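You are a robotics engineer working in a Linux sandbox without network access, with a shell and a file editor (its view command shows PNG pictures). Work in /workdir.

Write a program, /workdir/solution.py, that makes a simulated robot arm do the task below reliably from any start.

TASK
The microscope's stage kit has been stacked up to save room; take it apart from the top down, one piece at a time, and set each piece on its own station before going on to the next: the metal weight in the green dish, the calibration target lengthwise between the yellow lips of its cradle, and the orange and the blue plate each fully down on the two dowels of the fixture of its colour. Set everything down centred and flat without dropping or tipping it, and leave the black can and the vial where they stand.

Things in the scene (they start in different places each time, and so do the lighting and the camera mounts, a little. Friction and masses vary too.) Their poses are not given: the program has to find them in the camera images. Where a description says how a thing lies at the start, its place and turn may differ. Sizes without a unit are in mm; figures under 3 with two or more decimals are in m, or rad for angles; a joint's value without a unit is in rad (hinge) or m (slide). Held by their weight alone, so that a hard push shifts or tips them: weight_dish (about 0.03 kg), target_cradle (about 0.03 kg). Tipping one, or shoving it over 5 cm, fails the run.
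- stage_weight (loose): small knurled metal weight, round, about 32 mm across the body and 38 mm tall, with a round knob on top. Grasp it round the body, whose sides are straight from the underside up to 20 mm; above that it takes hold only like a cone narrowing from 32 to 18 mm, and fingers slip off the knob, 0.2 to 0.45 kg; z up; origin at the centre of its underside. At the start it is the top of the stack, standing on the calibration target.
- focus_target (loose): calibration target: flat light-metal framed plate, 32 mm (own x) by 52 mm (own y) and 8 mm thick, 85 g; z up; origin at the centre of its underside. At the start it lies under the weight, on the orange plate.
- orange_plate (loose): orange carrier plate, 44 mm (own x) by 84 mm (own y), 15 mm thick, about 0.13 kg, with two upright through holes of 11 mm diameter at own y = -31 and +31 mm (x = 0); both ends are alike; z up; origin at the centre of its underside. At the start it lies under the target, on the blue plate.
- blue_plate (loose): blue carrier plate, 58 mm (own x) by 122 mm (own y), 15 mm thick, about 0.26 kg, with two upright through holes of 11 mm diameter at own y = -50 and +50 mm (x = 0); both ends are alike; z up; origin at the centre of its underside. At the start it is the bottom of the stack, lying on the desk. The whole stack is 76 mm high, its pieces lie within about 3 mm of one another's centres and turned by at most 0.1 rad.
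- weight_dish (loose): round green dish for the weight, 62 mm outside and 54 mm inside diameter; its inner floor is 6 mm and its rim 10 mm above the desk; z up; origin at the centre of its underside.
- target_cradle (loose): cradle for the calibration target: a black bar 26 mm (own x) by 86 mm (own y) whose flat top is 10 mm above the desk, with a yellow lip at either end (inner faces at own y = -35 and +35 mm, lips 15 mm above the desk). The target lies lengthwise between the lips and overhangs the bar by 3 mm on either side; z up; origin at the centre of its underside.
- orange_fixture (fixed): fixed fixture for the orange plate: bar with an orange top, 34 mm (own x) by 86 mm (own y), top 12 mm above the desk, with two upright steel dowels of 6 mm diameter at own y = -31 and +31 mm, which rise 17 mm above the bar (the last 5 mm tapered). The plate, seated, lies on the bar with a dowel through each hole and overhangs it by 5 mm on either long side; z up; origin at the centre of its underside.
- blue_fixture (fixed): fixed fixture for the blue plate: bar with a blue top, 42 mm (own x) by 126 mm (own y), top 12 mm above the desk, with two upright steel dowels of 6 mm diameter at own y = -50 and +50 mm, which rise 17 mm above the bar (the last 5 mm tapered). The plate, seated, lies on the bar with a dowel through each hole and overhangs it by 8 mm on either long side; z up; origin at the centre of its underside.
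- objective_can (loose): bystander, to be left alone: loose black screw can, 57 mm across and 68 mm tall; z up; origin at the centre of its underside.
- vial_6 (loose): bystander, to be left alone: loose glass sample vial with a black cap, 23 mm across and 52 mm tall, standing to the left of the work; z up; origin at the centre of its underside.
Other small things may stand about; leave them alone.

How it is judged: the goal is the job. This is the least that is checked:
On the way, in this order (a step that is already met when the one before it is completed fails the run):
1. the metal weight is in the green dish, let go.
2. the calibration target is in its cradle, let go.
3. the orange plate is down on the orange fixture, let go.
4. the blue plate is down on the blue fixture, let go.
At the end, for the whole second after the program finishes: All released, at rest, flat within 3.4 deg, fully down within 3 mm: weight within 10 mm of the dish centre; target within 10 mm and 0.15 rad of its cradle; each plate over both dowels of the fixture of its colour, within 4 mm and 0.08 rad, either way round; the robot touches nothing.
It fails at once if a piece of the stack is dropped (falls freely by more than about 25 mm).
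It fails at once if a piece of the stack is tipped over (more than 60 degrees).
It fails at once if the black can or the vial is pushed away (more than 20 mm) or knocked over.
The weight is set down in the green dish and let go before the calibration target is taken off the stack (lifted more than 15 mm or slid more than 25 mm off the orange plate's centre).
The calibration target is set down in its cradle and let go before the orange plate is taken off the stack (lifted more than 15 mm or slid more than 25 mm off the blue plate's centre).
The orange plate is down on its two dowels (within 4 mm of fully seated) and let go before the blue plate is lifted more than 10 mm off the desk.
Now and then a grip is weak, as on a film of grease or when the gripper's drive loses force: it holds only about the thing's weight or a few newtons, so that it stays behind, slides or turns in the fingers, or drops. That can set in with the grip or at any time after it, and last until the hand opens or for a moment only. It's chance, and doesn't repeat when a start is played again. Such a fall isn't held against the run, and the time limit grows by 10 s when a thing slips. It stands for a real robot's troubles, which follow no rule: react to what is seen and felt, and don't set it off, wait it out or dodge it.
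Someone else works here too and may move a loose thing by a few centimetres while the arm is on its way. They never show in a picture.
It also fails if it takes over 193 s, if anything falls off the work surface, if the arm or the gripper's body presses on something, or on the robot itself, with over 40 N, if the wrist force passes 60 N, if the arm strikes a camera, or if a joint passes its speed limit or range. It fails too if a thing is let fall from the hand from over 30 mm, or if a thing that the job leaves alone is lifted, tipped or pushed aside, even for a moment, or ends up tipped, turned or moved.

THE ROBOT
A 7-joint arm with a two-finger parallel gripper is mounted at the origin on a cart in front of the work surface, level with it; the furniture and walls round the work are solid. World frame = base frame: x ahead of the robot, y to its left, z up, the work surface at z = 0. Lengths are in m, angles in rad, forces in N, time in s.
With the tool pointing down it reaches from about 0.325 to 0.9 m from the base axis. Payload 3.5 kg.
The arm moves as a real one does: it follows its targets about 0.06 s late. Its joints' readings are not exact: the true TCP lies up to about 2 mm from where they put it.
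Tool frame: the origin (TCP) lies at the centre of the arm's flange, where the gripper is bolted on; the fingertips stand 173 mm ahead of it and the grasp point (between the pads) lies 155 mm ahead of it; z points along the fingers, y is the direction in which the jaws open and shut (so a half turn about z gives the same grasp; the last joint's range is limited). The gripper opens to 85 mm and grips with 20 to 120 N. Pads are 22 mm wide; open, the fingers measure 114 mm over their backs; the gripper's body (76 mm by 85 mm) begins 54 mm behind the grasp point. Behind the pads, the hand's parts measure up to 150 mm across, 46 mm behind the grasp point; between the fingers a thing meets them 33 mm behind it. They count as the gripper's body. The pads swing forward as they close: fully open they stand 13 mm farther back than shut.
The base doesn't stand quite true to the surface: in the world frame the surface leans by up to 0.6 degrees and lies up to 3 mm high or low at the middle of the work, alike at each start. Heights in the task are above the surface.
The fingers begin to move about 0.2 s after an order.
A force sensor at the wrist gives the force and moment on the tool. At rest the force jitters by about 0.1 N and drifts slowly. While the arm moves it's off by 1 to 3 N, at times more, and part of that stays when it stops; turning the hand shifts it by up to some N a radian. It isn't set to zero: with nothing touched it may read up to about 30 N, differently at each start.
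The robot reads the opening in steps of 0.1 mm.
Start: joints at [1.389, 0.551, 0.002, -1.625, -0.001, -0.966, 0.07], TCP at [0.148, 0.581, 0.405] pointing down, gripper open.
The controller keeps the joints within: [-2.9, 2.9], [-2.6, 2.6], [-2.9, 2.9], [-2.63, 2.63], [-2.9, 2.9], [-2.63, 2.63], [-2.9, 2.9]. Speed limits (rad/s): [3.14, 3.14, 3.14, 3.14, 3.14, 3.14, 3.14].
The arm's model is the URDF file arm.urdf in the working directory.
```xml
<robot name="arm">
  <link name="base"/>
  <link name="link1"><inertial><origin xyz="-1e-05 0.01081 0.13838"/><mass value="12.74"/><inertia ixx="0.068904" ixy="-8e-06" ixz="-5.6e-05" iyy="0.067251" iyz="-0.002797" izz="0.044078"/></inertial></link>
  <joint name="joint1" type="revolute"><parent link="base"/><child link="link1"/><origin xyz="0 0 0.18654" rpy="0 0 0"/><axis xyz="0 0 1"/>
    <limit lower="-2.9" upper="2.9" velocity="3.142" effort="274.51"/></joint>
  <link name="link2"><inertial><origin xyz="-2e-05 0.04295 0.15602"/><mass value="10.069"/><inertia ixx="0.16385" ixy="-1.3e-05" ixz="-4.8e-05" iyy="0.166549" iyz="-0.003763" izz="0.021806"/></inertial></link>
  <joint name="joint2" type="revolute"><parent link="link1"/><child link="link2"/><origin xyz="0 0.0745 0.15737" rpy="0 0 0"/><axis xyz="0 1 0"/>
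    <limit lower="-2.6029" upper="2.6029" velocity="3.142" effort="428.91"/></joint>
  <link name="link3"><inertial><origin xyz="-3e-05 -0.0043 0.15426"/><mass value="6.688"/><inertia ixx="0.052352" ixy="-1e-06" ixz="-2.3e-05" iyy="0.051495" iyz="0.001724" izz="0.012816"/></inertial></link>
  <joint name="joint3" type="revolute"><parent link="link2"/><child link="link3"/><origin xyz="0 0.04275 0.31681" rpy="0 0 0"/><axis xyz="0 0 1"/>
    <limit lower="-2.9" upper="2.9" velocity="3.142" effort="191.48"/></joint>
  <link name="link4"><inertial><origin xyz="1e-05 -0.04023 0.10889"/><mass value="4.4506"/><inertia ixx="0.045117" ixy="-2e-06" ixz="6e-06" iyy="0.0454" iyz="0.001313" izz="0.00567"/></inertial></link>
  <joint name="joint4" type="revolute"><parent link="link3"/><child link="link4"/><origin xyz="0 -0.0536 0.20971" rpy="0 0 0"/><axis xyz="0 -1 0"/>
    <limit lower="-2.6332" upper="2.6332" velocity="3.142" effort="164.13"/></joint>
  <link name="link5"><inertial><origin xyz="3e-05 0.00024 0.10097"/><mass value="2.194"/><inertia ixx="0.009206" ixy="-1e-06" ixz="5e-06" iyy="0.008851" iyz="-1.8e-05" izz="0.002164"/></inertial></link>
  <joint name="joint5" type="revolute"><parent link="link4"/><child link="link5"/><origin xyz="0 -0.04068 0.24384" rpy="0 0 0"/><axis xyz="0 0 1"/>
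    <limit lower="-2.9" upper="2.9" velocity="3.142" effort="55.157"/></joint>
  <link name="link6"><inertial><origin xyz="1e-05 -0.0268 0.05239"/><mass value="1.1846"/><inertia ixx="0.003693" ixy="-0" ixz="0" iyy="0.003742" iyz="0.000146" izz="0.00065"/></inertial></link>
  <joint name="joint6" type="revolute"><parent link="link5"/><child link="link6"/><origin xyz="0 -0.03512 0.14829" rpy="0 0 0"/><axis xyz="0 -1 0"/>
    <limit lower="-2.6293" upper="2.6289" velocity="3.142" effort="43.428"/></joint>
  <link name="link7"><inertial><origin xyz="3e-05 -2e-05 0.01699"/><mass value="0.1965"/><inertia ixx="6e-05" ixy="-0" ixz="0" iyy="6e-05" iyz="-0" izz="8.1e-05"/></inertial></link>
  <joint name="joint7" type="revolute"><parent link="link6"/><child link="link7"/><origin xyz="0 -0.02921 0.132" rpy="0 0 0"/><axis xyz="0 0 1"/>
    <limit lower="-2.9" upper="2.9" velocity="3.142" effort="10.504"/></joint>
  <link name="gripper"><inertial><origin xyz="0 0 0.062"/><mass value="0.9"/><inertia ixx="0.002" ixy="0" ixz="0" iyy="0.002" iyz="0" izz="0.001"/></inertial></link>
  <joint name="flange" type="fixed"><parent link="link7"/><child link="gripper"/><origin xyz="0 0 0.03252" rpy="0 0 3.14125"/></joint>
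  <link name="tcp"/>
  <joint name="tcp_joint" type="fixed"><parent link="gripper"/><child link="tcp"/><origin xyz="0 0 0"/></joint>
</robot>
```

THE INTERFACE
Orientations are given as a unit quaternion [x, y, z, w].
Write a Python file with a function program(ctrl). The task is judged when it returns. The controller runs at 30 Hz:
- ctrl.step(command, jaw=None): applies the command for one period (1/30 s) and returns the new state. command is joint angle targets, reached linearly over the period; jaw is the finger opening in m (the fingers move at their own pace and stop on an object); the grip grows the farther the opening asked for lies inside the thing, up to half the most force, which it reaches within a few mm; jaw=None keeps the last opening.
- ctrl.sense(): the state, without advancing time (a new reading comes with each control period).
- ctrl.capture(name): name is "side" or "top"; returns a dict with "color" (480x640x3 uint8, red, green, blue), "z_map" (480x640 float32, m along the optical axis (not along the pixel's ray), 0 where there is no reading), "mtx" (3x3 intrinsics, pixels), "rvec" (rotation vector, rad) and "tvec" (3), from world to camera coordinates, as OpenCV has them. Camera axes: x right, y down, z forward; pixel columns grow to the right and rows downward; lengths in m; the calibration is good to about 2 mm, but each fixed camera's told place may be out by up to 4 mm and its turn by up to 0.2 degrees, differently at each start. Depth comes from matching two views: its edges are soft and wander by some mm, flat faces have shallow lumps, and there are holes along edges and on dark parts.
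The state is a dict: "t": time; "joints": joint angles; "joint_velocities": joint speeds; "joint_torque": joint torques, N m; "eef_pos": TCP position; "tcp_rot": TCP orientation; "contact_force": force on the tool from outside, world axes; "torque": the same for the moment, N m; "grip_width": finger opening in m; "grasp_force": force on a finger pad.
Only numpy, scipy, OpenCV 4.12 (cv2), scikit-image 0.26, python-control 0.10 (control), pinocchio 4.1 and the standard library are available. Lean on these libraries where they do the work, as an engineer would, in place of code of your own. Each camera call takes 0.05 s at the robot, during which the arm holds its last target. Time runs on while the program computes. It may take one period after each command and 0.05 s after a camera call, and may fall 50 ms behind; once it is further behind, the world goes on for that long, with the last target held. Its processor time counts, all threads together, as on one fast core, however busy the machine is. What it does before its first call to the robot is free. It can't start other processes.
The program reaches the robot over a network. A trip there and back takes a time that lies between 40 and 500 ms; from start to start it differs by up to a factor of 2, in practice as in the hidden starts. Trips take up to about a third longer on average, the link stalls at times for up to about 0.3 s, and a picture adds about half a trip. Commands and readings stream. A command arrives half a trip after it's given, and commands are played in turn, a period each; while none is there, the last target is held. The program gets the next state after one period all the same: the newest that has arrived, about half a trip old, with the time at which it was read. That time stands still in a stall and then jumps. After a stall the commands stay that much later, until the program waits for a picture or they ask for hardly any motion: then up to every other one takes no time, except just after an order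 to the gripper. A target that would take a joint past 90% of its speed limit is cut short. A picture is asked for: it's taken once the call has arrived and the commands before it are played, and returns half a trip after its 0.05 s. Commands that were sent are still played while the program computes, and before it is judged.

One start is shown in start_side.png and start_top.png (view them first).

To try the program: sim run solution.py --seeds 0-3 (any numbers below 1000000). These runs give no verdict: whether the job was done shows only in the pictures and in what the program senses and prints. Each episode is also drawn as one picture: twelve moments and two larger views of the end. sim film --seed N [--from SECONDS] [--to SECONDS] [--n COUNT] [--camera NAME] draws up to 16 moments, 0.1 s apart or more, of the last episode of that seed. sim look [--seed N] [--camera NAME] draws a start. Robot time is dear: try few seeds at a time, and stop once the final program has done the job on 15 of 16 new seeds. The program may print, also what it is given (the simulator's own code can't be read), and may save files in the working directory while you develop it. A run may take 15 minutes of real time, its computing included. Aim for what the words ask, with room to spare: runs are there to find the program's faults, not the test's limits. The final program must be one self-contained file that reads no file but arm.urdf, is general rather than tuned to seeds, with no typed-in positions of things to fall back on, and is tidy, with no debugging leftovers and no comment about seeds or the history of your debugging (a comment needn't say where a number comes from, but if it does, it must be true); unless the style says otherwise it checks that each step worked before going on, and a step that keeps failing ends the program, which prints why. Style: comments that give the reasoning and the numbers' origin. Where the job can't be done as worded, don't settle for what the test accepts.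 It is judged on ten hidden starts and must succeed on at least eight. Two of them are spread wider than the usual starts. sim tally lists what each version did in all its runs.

View /workdir/start_side.png

View /workdir/start_top.png

```bash
cd /workdir; ls -la; sim --help; sim run --help; nproc; python -V
```

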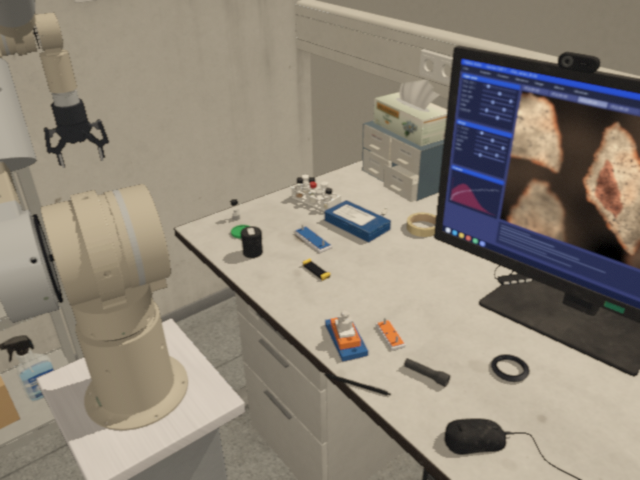

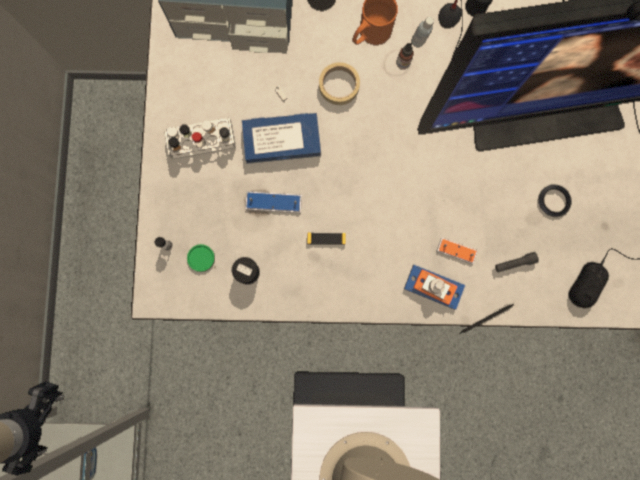

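```text
total 808
drwxr-xr-x  3 agent agent   4096 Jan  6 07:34 .
drwxr-xr-x 23 root  root    4096 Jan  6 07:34 ..
-rw-r--r--  1 agent agent   3485 Jan  1  1970 arm.urdf
drwxr-xr-x  2 agent agent   4096 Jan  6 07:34 pics
-rw-r--r--  1 agent agent 353182 Jan  1  1970 start_side.png
-rw-r--r--  1 agent agent 453718 Jan  1  1970 start_top.png
usage: sim [-h] {run,look,film,tally} ...

positional arguments:
  {run,look,film,tally}

options:
  -h, --help            show this help message and exit
usage: sim run [-h] [--seeds SEEDS] [--film] program

positional arguments:
  program

options:
  -h, --help     show this help message and exit
  --seeds SEEDS
  --film
4
Python 3.13.15
```

```bash
cd /workdir; ls pics; sim look --help; sim film --help; mkdir -p dev data; cat > dev/grab.py <<'E'
import numpy as np, pickle, os, time
def program(ctrl):
    s=ctrl.sense(); print(s)
    out={}
    for n in ['top','side']:
        out[n]=[]
        for i in range(4):
            out[n].append(ctrl.capture(n)); print(n, ctrl.sense()['t'])
    k=len(os.listdir('data'))
    pickle.dump(out,open('data/g%d.pkl'%k,'wb'))
    for n in out:
        c=out[n][0]; print(n,c['mtx'],c['rvec'],c['tvec'])
    q=np.array(s['joints'])
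    for i in range(10):
        s=ctrl.step(q); print(s['t'],s['contact_force'])
E
time sim run dev/grab.py --seeds 0-1; ls -R data pics
```

```text
usage: sim look [-h] [--seed SEED] [--camera CAMERA]

options:
  -h, --help       show this help message and exit
  --seed SEED
  --camera CAMERA
usage: sim film [-h] [--seed SEED] [--from START] [--to STOP] [--n N]
                [--camera CAMERA]

options:
  -h, --help       show this help message and exit
  --seed SEED
  --from START
  --to STOP
  --n N
  --camera CAMERA
seed 0: ran (3.68 s)
  peaks (forces smoothed over 0.04 s; joint_speed as a share of its limit): {'wrist_N': 0.18, 'joint_speed': 0.0}
  printed:
    {'t': 0.0, 'joints': array([ 1.38871253e+00,  5.51423859e-01,  3.25699240e-03, -1.62456718e+00,
            5.39401577e-05, -9.65591016e-01,  7.03037662e-02]), 'joint_velocities': array([-3.38750938e-03, -4.41782744e-04, -2.12434412e-03,  7.65905004e-04,
            1.39276806e-04,  5.38876118e-04, -5.62294807e-05]), 'joint_torque': array([ 5.34778689e-01, -6.99759309e+01, -5.57122457e+00,  1.88874625e+01,
           -1.19671814e+00, -7.90804769e-02,  1.94814598e-02]), 'eef_pos': array([0.14756208, 0.58166135, 0.40450528]), 'tcp_rot': array([ 7.89531913e-01,  6.13708883e-01, -5.79396884e-04, -6.56183346e-04]), 'contact_force': array([  7.78734395,  15.08799125, -25.28008509]), 'torque': array([ 0.38494003, -0.48012912, -0.1705635 ]), 'grasp_force': 0.0, 'grip_width': 0.085422}
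    top 0.1833
    top 0.4167
    top 0.6667
    top 0.925
    side 1.175
    side 1.4167
    side 1.675
    side 1.9083
    top [[604.11668608   0.         316.43032547]
     [  0.         604.11668608 233.30501683]
     [  0.           0.           1.        ]] [ 2.13911214 -2.13051527  0.17681886] [0.13422753 0.54353767 1.27913356]
    side [[581.22652552   0.         320.91121813]
     [  0.         581.22652552 240.55283371]
     [  0.           0.           1.        ]] [ 2.05004213 -0.72713979  0.37408055] [-0.34143323  0.27717839  1.15305053]
    1.95 [  7.87222026  15.0461221  -25.25094983]
    1.975 [  7.74477898  14.89576697 -25.30363852]
    2.0083 [  7.81026588  15.01961367 -25.26675172]
    2.0417 [  7.72630845  14.95567938 -25.36469783]
    2.075 [  7.84408612  15.00724088 -25.36480719]
    2.1083 [  7.72509939  15.0082302  -25.35475309]
    2.15 [  7.68510525  15.16947878 -25.51249659]
    2.1833 [  7.57492562  15.24446694 -25.40007523]
    2.2167 [  7.55881965  15.06496023 -25.38266905]
    2.2417 [  7.66364004  15.00233241 -25.29537451]
seed 1: ran (5.03 s)
  peaks (forces smoothed over 0.04 s; joint_speed as a share of its limit): {'wrist_N': 0.18, 'joint_speed': 0.0}
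  printed:
    {'t': 0.0, 'joints': array([ 1.38871463e+00,  5.51425790e-01,  3.25405449e-03, -1.62456928e+00,
            5.45352594e-05, -9.65585444e-01,  7.02996023e-02]), 'joint_velocities': array([-3.24461084e-03, -7.88716079e-05, -2.59955082e-04,  1.61128578e-03,
            2.61941879e-04, -2.02878885e-04,  2.23734813e-04]), 'joint_torque': array([ 5.37607070e-01, -6.99548850e+01, -5.56110707e+00,  1.89125152e+01,
           -1.17797078e+00, -7.09973999e-02,  1.91519385e-02]), 'eef_pos': array([0.14756212, 0.58166123, 0.40450366]), 'tcp_rot': array([ 7.89530862e-01,  6.13710235e-01, -5.78473368e-04, -6.56309662e-04]), 'contact_force': array([  2.28020259, -14.29775336,  -6.51648959]), 'torque': array([-0.16132726,  0.03350031, -0.15217762]), 'grasp_force': 0.0, 'grip_width': 0.085422}
    top 0.3
    top 0.7
    top 1.1167
    top 1.5167
    side 1.9417
    side 2.35
    side 2.7583
    side 3.1583
    top [[604.11668608   0.         316.43032547]
     [  0.         604.11668608 233.30501683]
     [  0.           0.           1.        ]] [ 2.12969581 -2.17067541  0.15632404] [0.12643472 0.5107275  1.28975694]
    side [[581.22652552   0.         320.91121813]
     [  0.         581.22652552 240.55283371]
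     [  0.           0.           1.        ]] [ 2.08488119 -0.71980082  0.37045018] [-0.35208581  0.26472154  1.16304167]
    3.1917 [  2.12072436 -14.1243915   -6.54306502]
    3.225 [  2.17224168 -14.15227524  -6.51338599]
    3.2583 [  2.17598673 -14.09276794  -6.43516139]
    3.2917 [  2.22634422 -13.94063037  -6.56571498]
    3.325 [  2.06376615 -14.06844194  -6.42469539]
    3.35 [  2.06573578 -14.2647912   -6.38570938]
    3.375 [  2.00448371 -14.02611217  -6.48340366]
    3.4167 [  2.16284332 -13.94523704  -6.40919197]
    3.4583 [  2.08024792 -14.21415386  -6.33029336]
    3.4917 [  2.13759681 -14.20190355  -6.6291113 ]
seed 0 drawn, picture: /workdir/pics/film_2_0.png
seed 1 drawn, picture: /workdir/pics/film_2_1.png
2 run
data:
g0.pkl
g1.pkl

pics:
film_2_0.png
film_2_1.png

real	0m18.093s
user	0m0.029s
sys	0m0.008s
```

```bash
cd /workdir; cat > dev/v.py <<'E'
import numpy as np,pickle,cv2,sys
def cloud(c):
    K=c['mtx'];R=cv2.Rodrigues(np.array(c['rvec']))[0];t=np.ravel(c['tvec'])
    v,u=np.mgrid[:480,:640];z=c['z_map']
    P=np.stack([(u-K[0,2])/K[0,0]*z,(v-K[1,2])/K[1,1]*z,z],-1)
    return (P-t)@R
if __name__=='__main__':
  for k in (0,1):
    d=pickle.load(open(f'data/g{k}.pkl','rb'))
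    for n,box in (('top',(140,150,520,330)),('side',(200,180,460,390))):
        c=d[n][0]
        R=cv2.Rodrigues(np.array(c['rvec']))[0];print(n,-R.T@c['tvec'],R[2])
        print('noise',np.std([x['color'].astype(float) for x in d[n]],0).mean(),np.median(np.std([x['z_map'] for x in d[n]],0)))
        P=cloud(c);h=P[...,2]
        hm=cv2.applyColorMap(np.clip((h+.01)/.06*255,0,255).astype(np.uint8),cv2.COLORMAP_TURBO);hm[c['z_map']==0]=0
        x0,y0,x1,y1=box
        im=np.vstack([c['color'][y0:y1,x0:x1,::-1],hm[y0:y1,x0:x1]])
        cv2.imwrite(f'pics/{n}{k}.png',cv2.resize(im,None,fx=4,fy=4,interpolation=cv2.INTER_NEAREST))
E
python dev/v.py
```

View /workdir/pics/top0.png

View /workdir/pics/side0.png

View /workdir/pics/film_2_1.png

```text
top [0.32463362 0.13548015 1.35125535] [ 1.64891660e-01  7.06135948e-04 -9.86311433e-01]
noise 1.3442081681220088 0.00318072
side [-0.23076619 -0.85510992  0.85933929] [ 0.51595198  0.6580335  -0.54843912]
noise 0.4019206189042672 0.0028229277
top [0.32690608 0.12404153 1.34834987] [ 0.14041479 -0.00555408 -0.99007719]
noise 1.3573661623235986 0.0031812387
side [-0.21341977 -0.84996557  0.8824502 ] [ 0.50288453  0.64690246 -0.57325766]
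noise 0.391681588172848 0.0028074067
```

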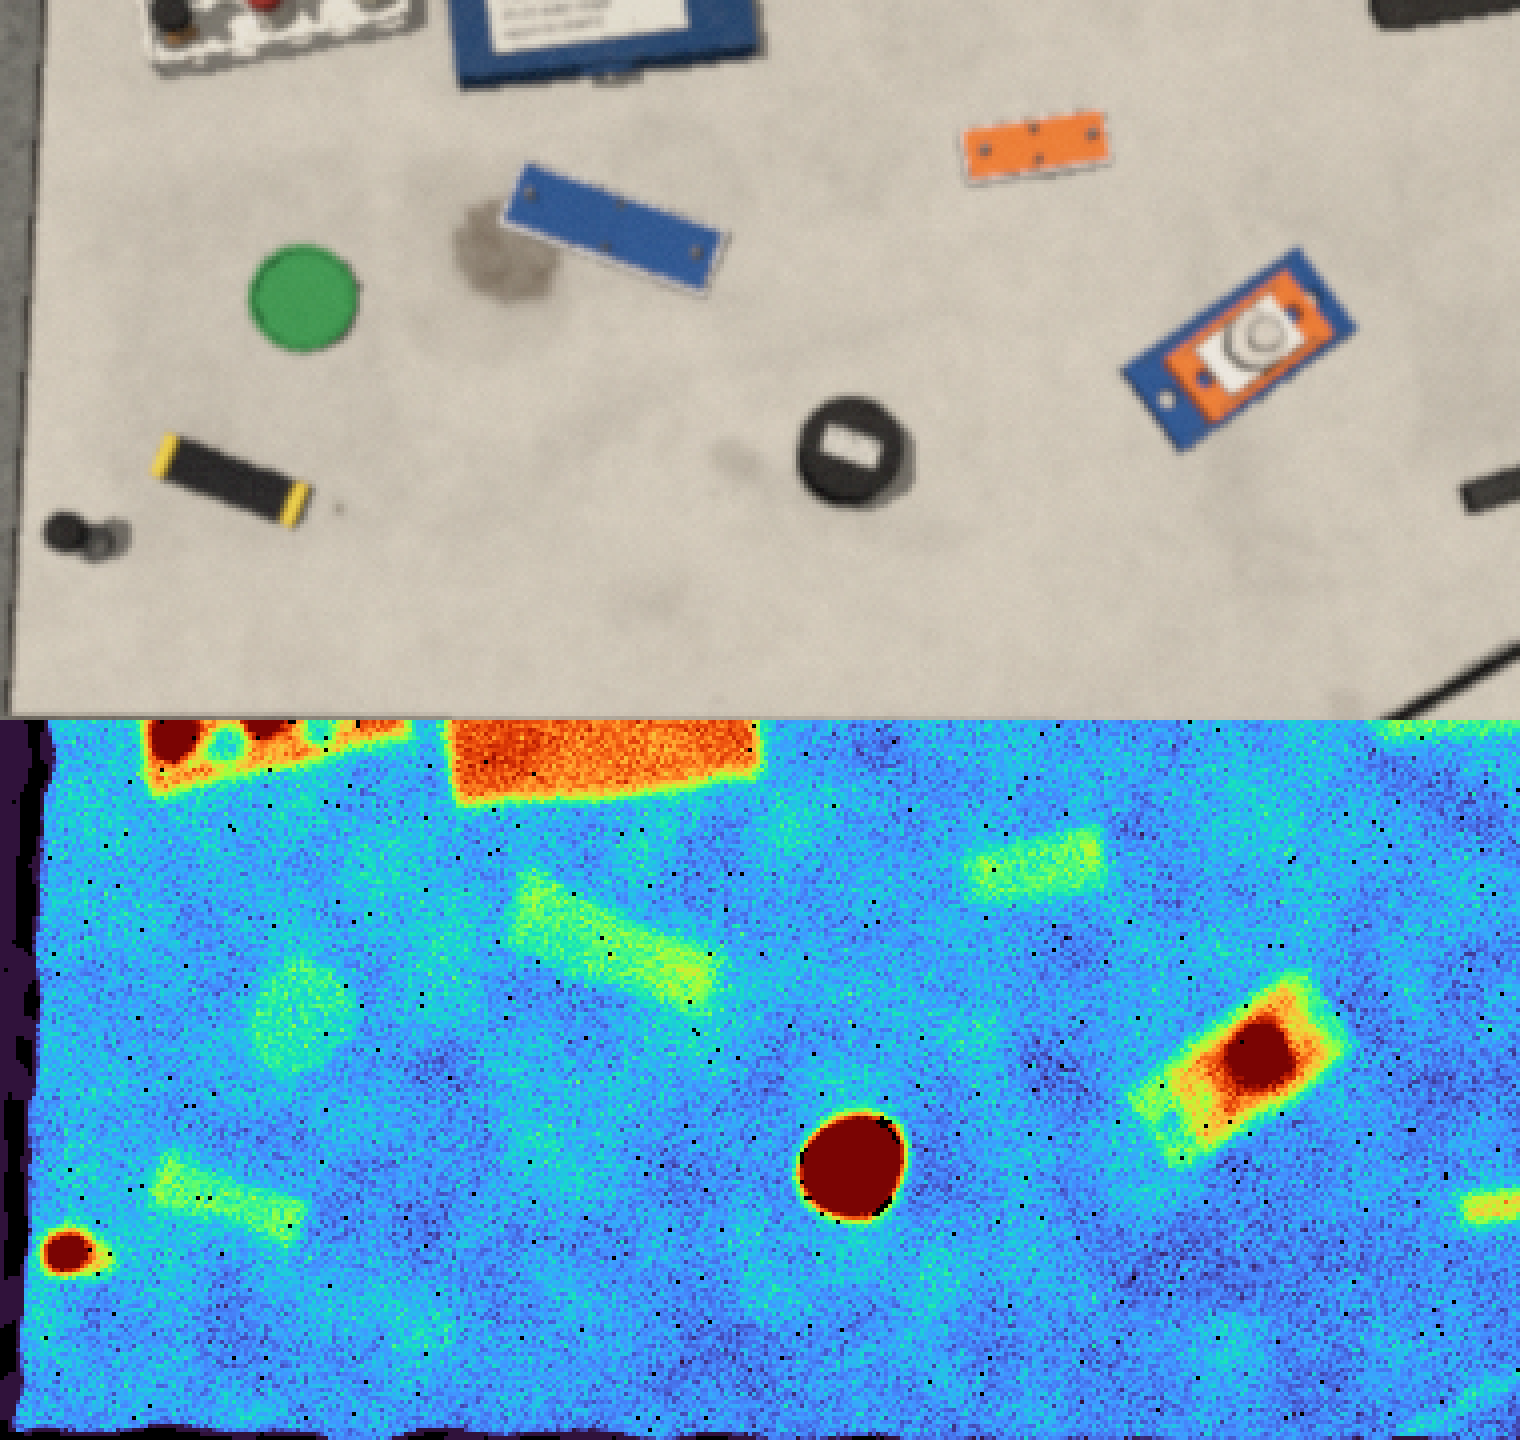

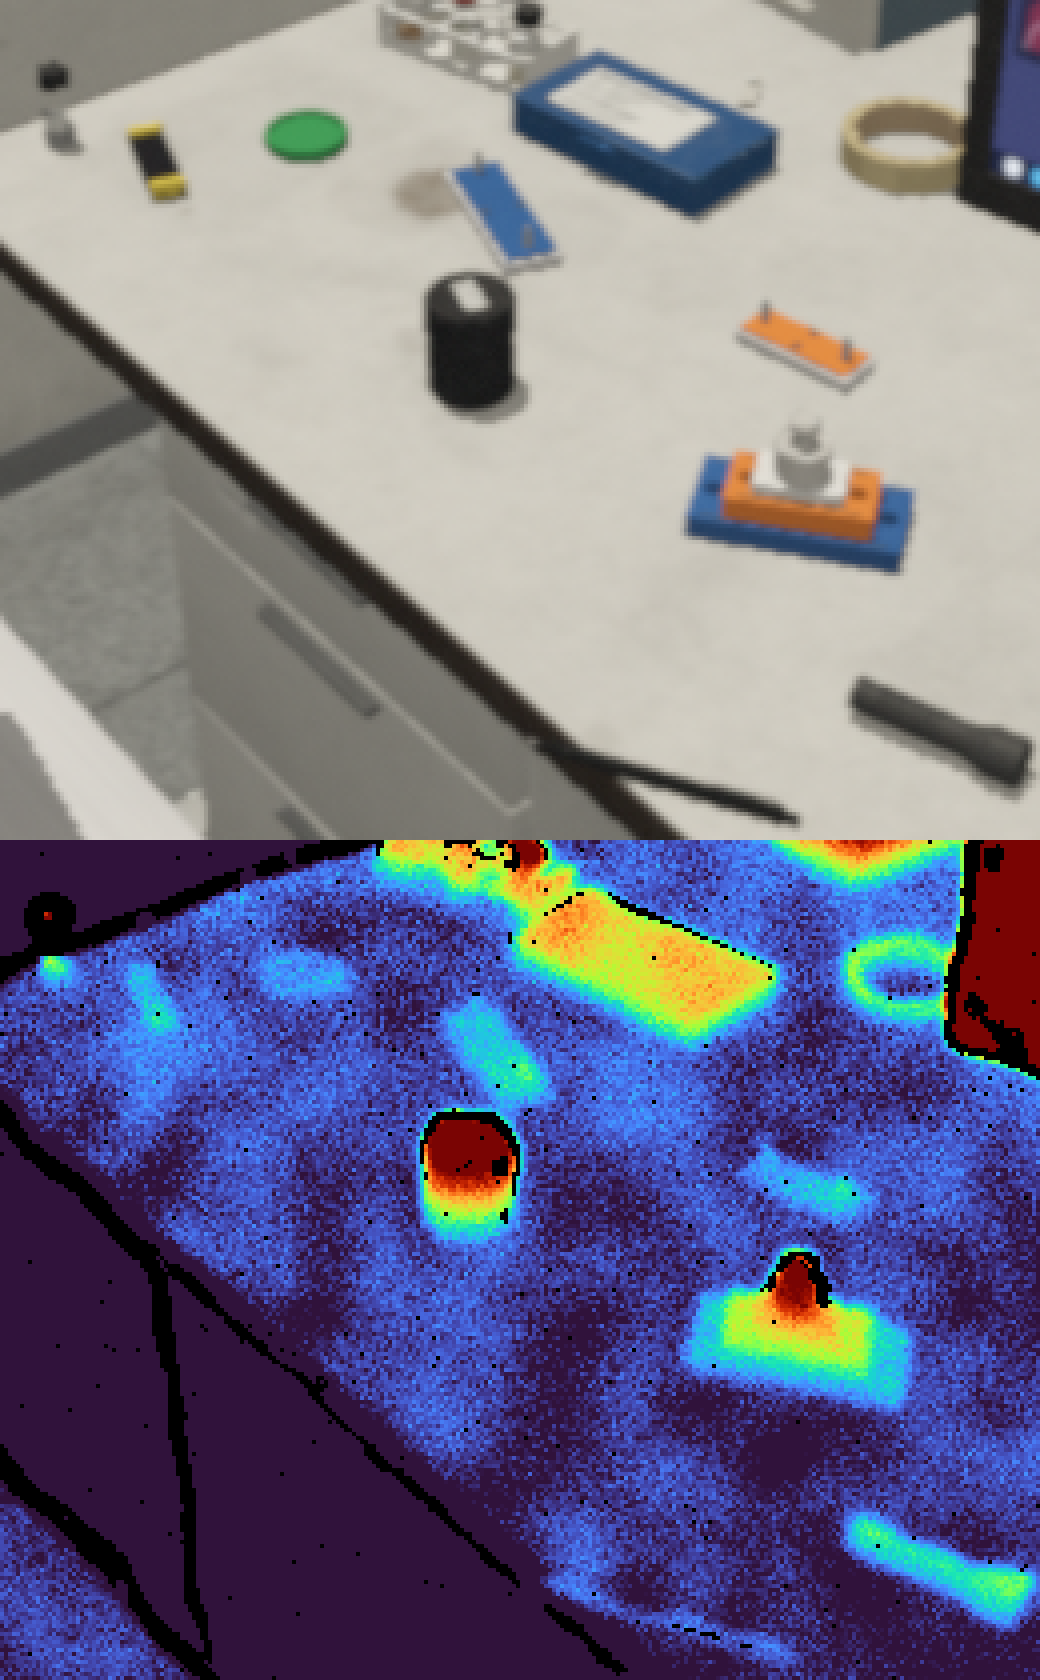

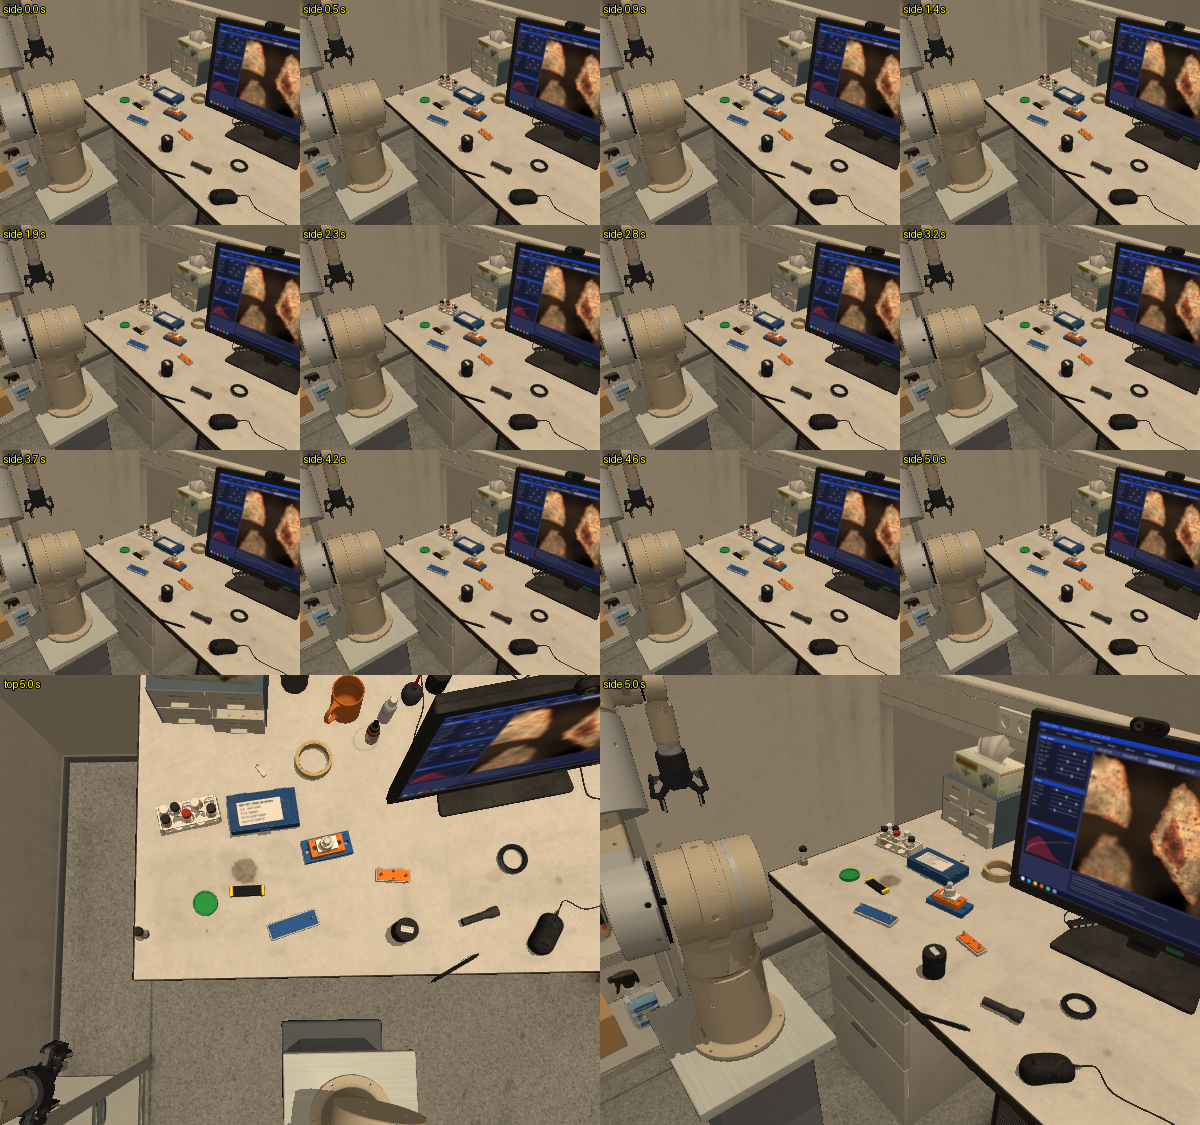

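```bash
cd /workdir; for s in $(seq 2 17); do sim look --seed $s --camera top; done; for s in 2 3 4 5; do sim look --seed $s --camera side; done; ls pics
```

```text
picture: /workdir/pics/look_1.png
picture: /workdir/pics/look_2.png
picture: /workdir/pics/look_3.png
picture: /workdir/pics/look_4.png
picture: /workdir/pics/look_5.png
picture: /workdir/pics/look_6.png
picture: /workdir/pics/look_7.png
picture: /workdir/pics/look_8.png
picture: /workdir/pics/look_9.png
picture: /workdir/pics/look_10.png
picture: /workdir/pics/look_11.png
picture: /workdir/pics/look_12.png
picture: /workdir/pics/look_13.png
picture: /workdir/pics/look_14.png
picture: /workdir/pics/look_15.png
picture: /workdir/pics/look_16.png
picture: /workdir/pics/look_17.png
picture: /workdir/pics/look_18.png
picture: /workdir/pics/look_19.png
picture: /workdir/pics/look_20.png
film_2_0.png
film_2_1.png
look_1.png
look_10.png
look_11.png
look_12.png
look_13.png
look_14.png
look_15.png
look_16.png
look_17.png
look_18.png
look_19.png
look_2.png
look_20.png
look_3.png
look_4.png
look_5.png
look_6.png
look_7.png
look_8.png
look_9.png
side0.png
side1.png
top0.png
top1.png
```

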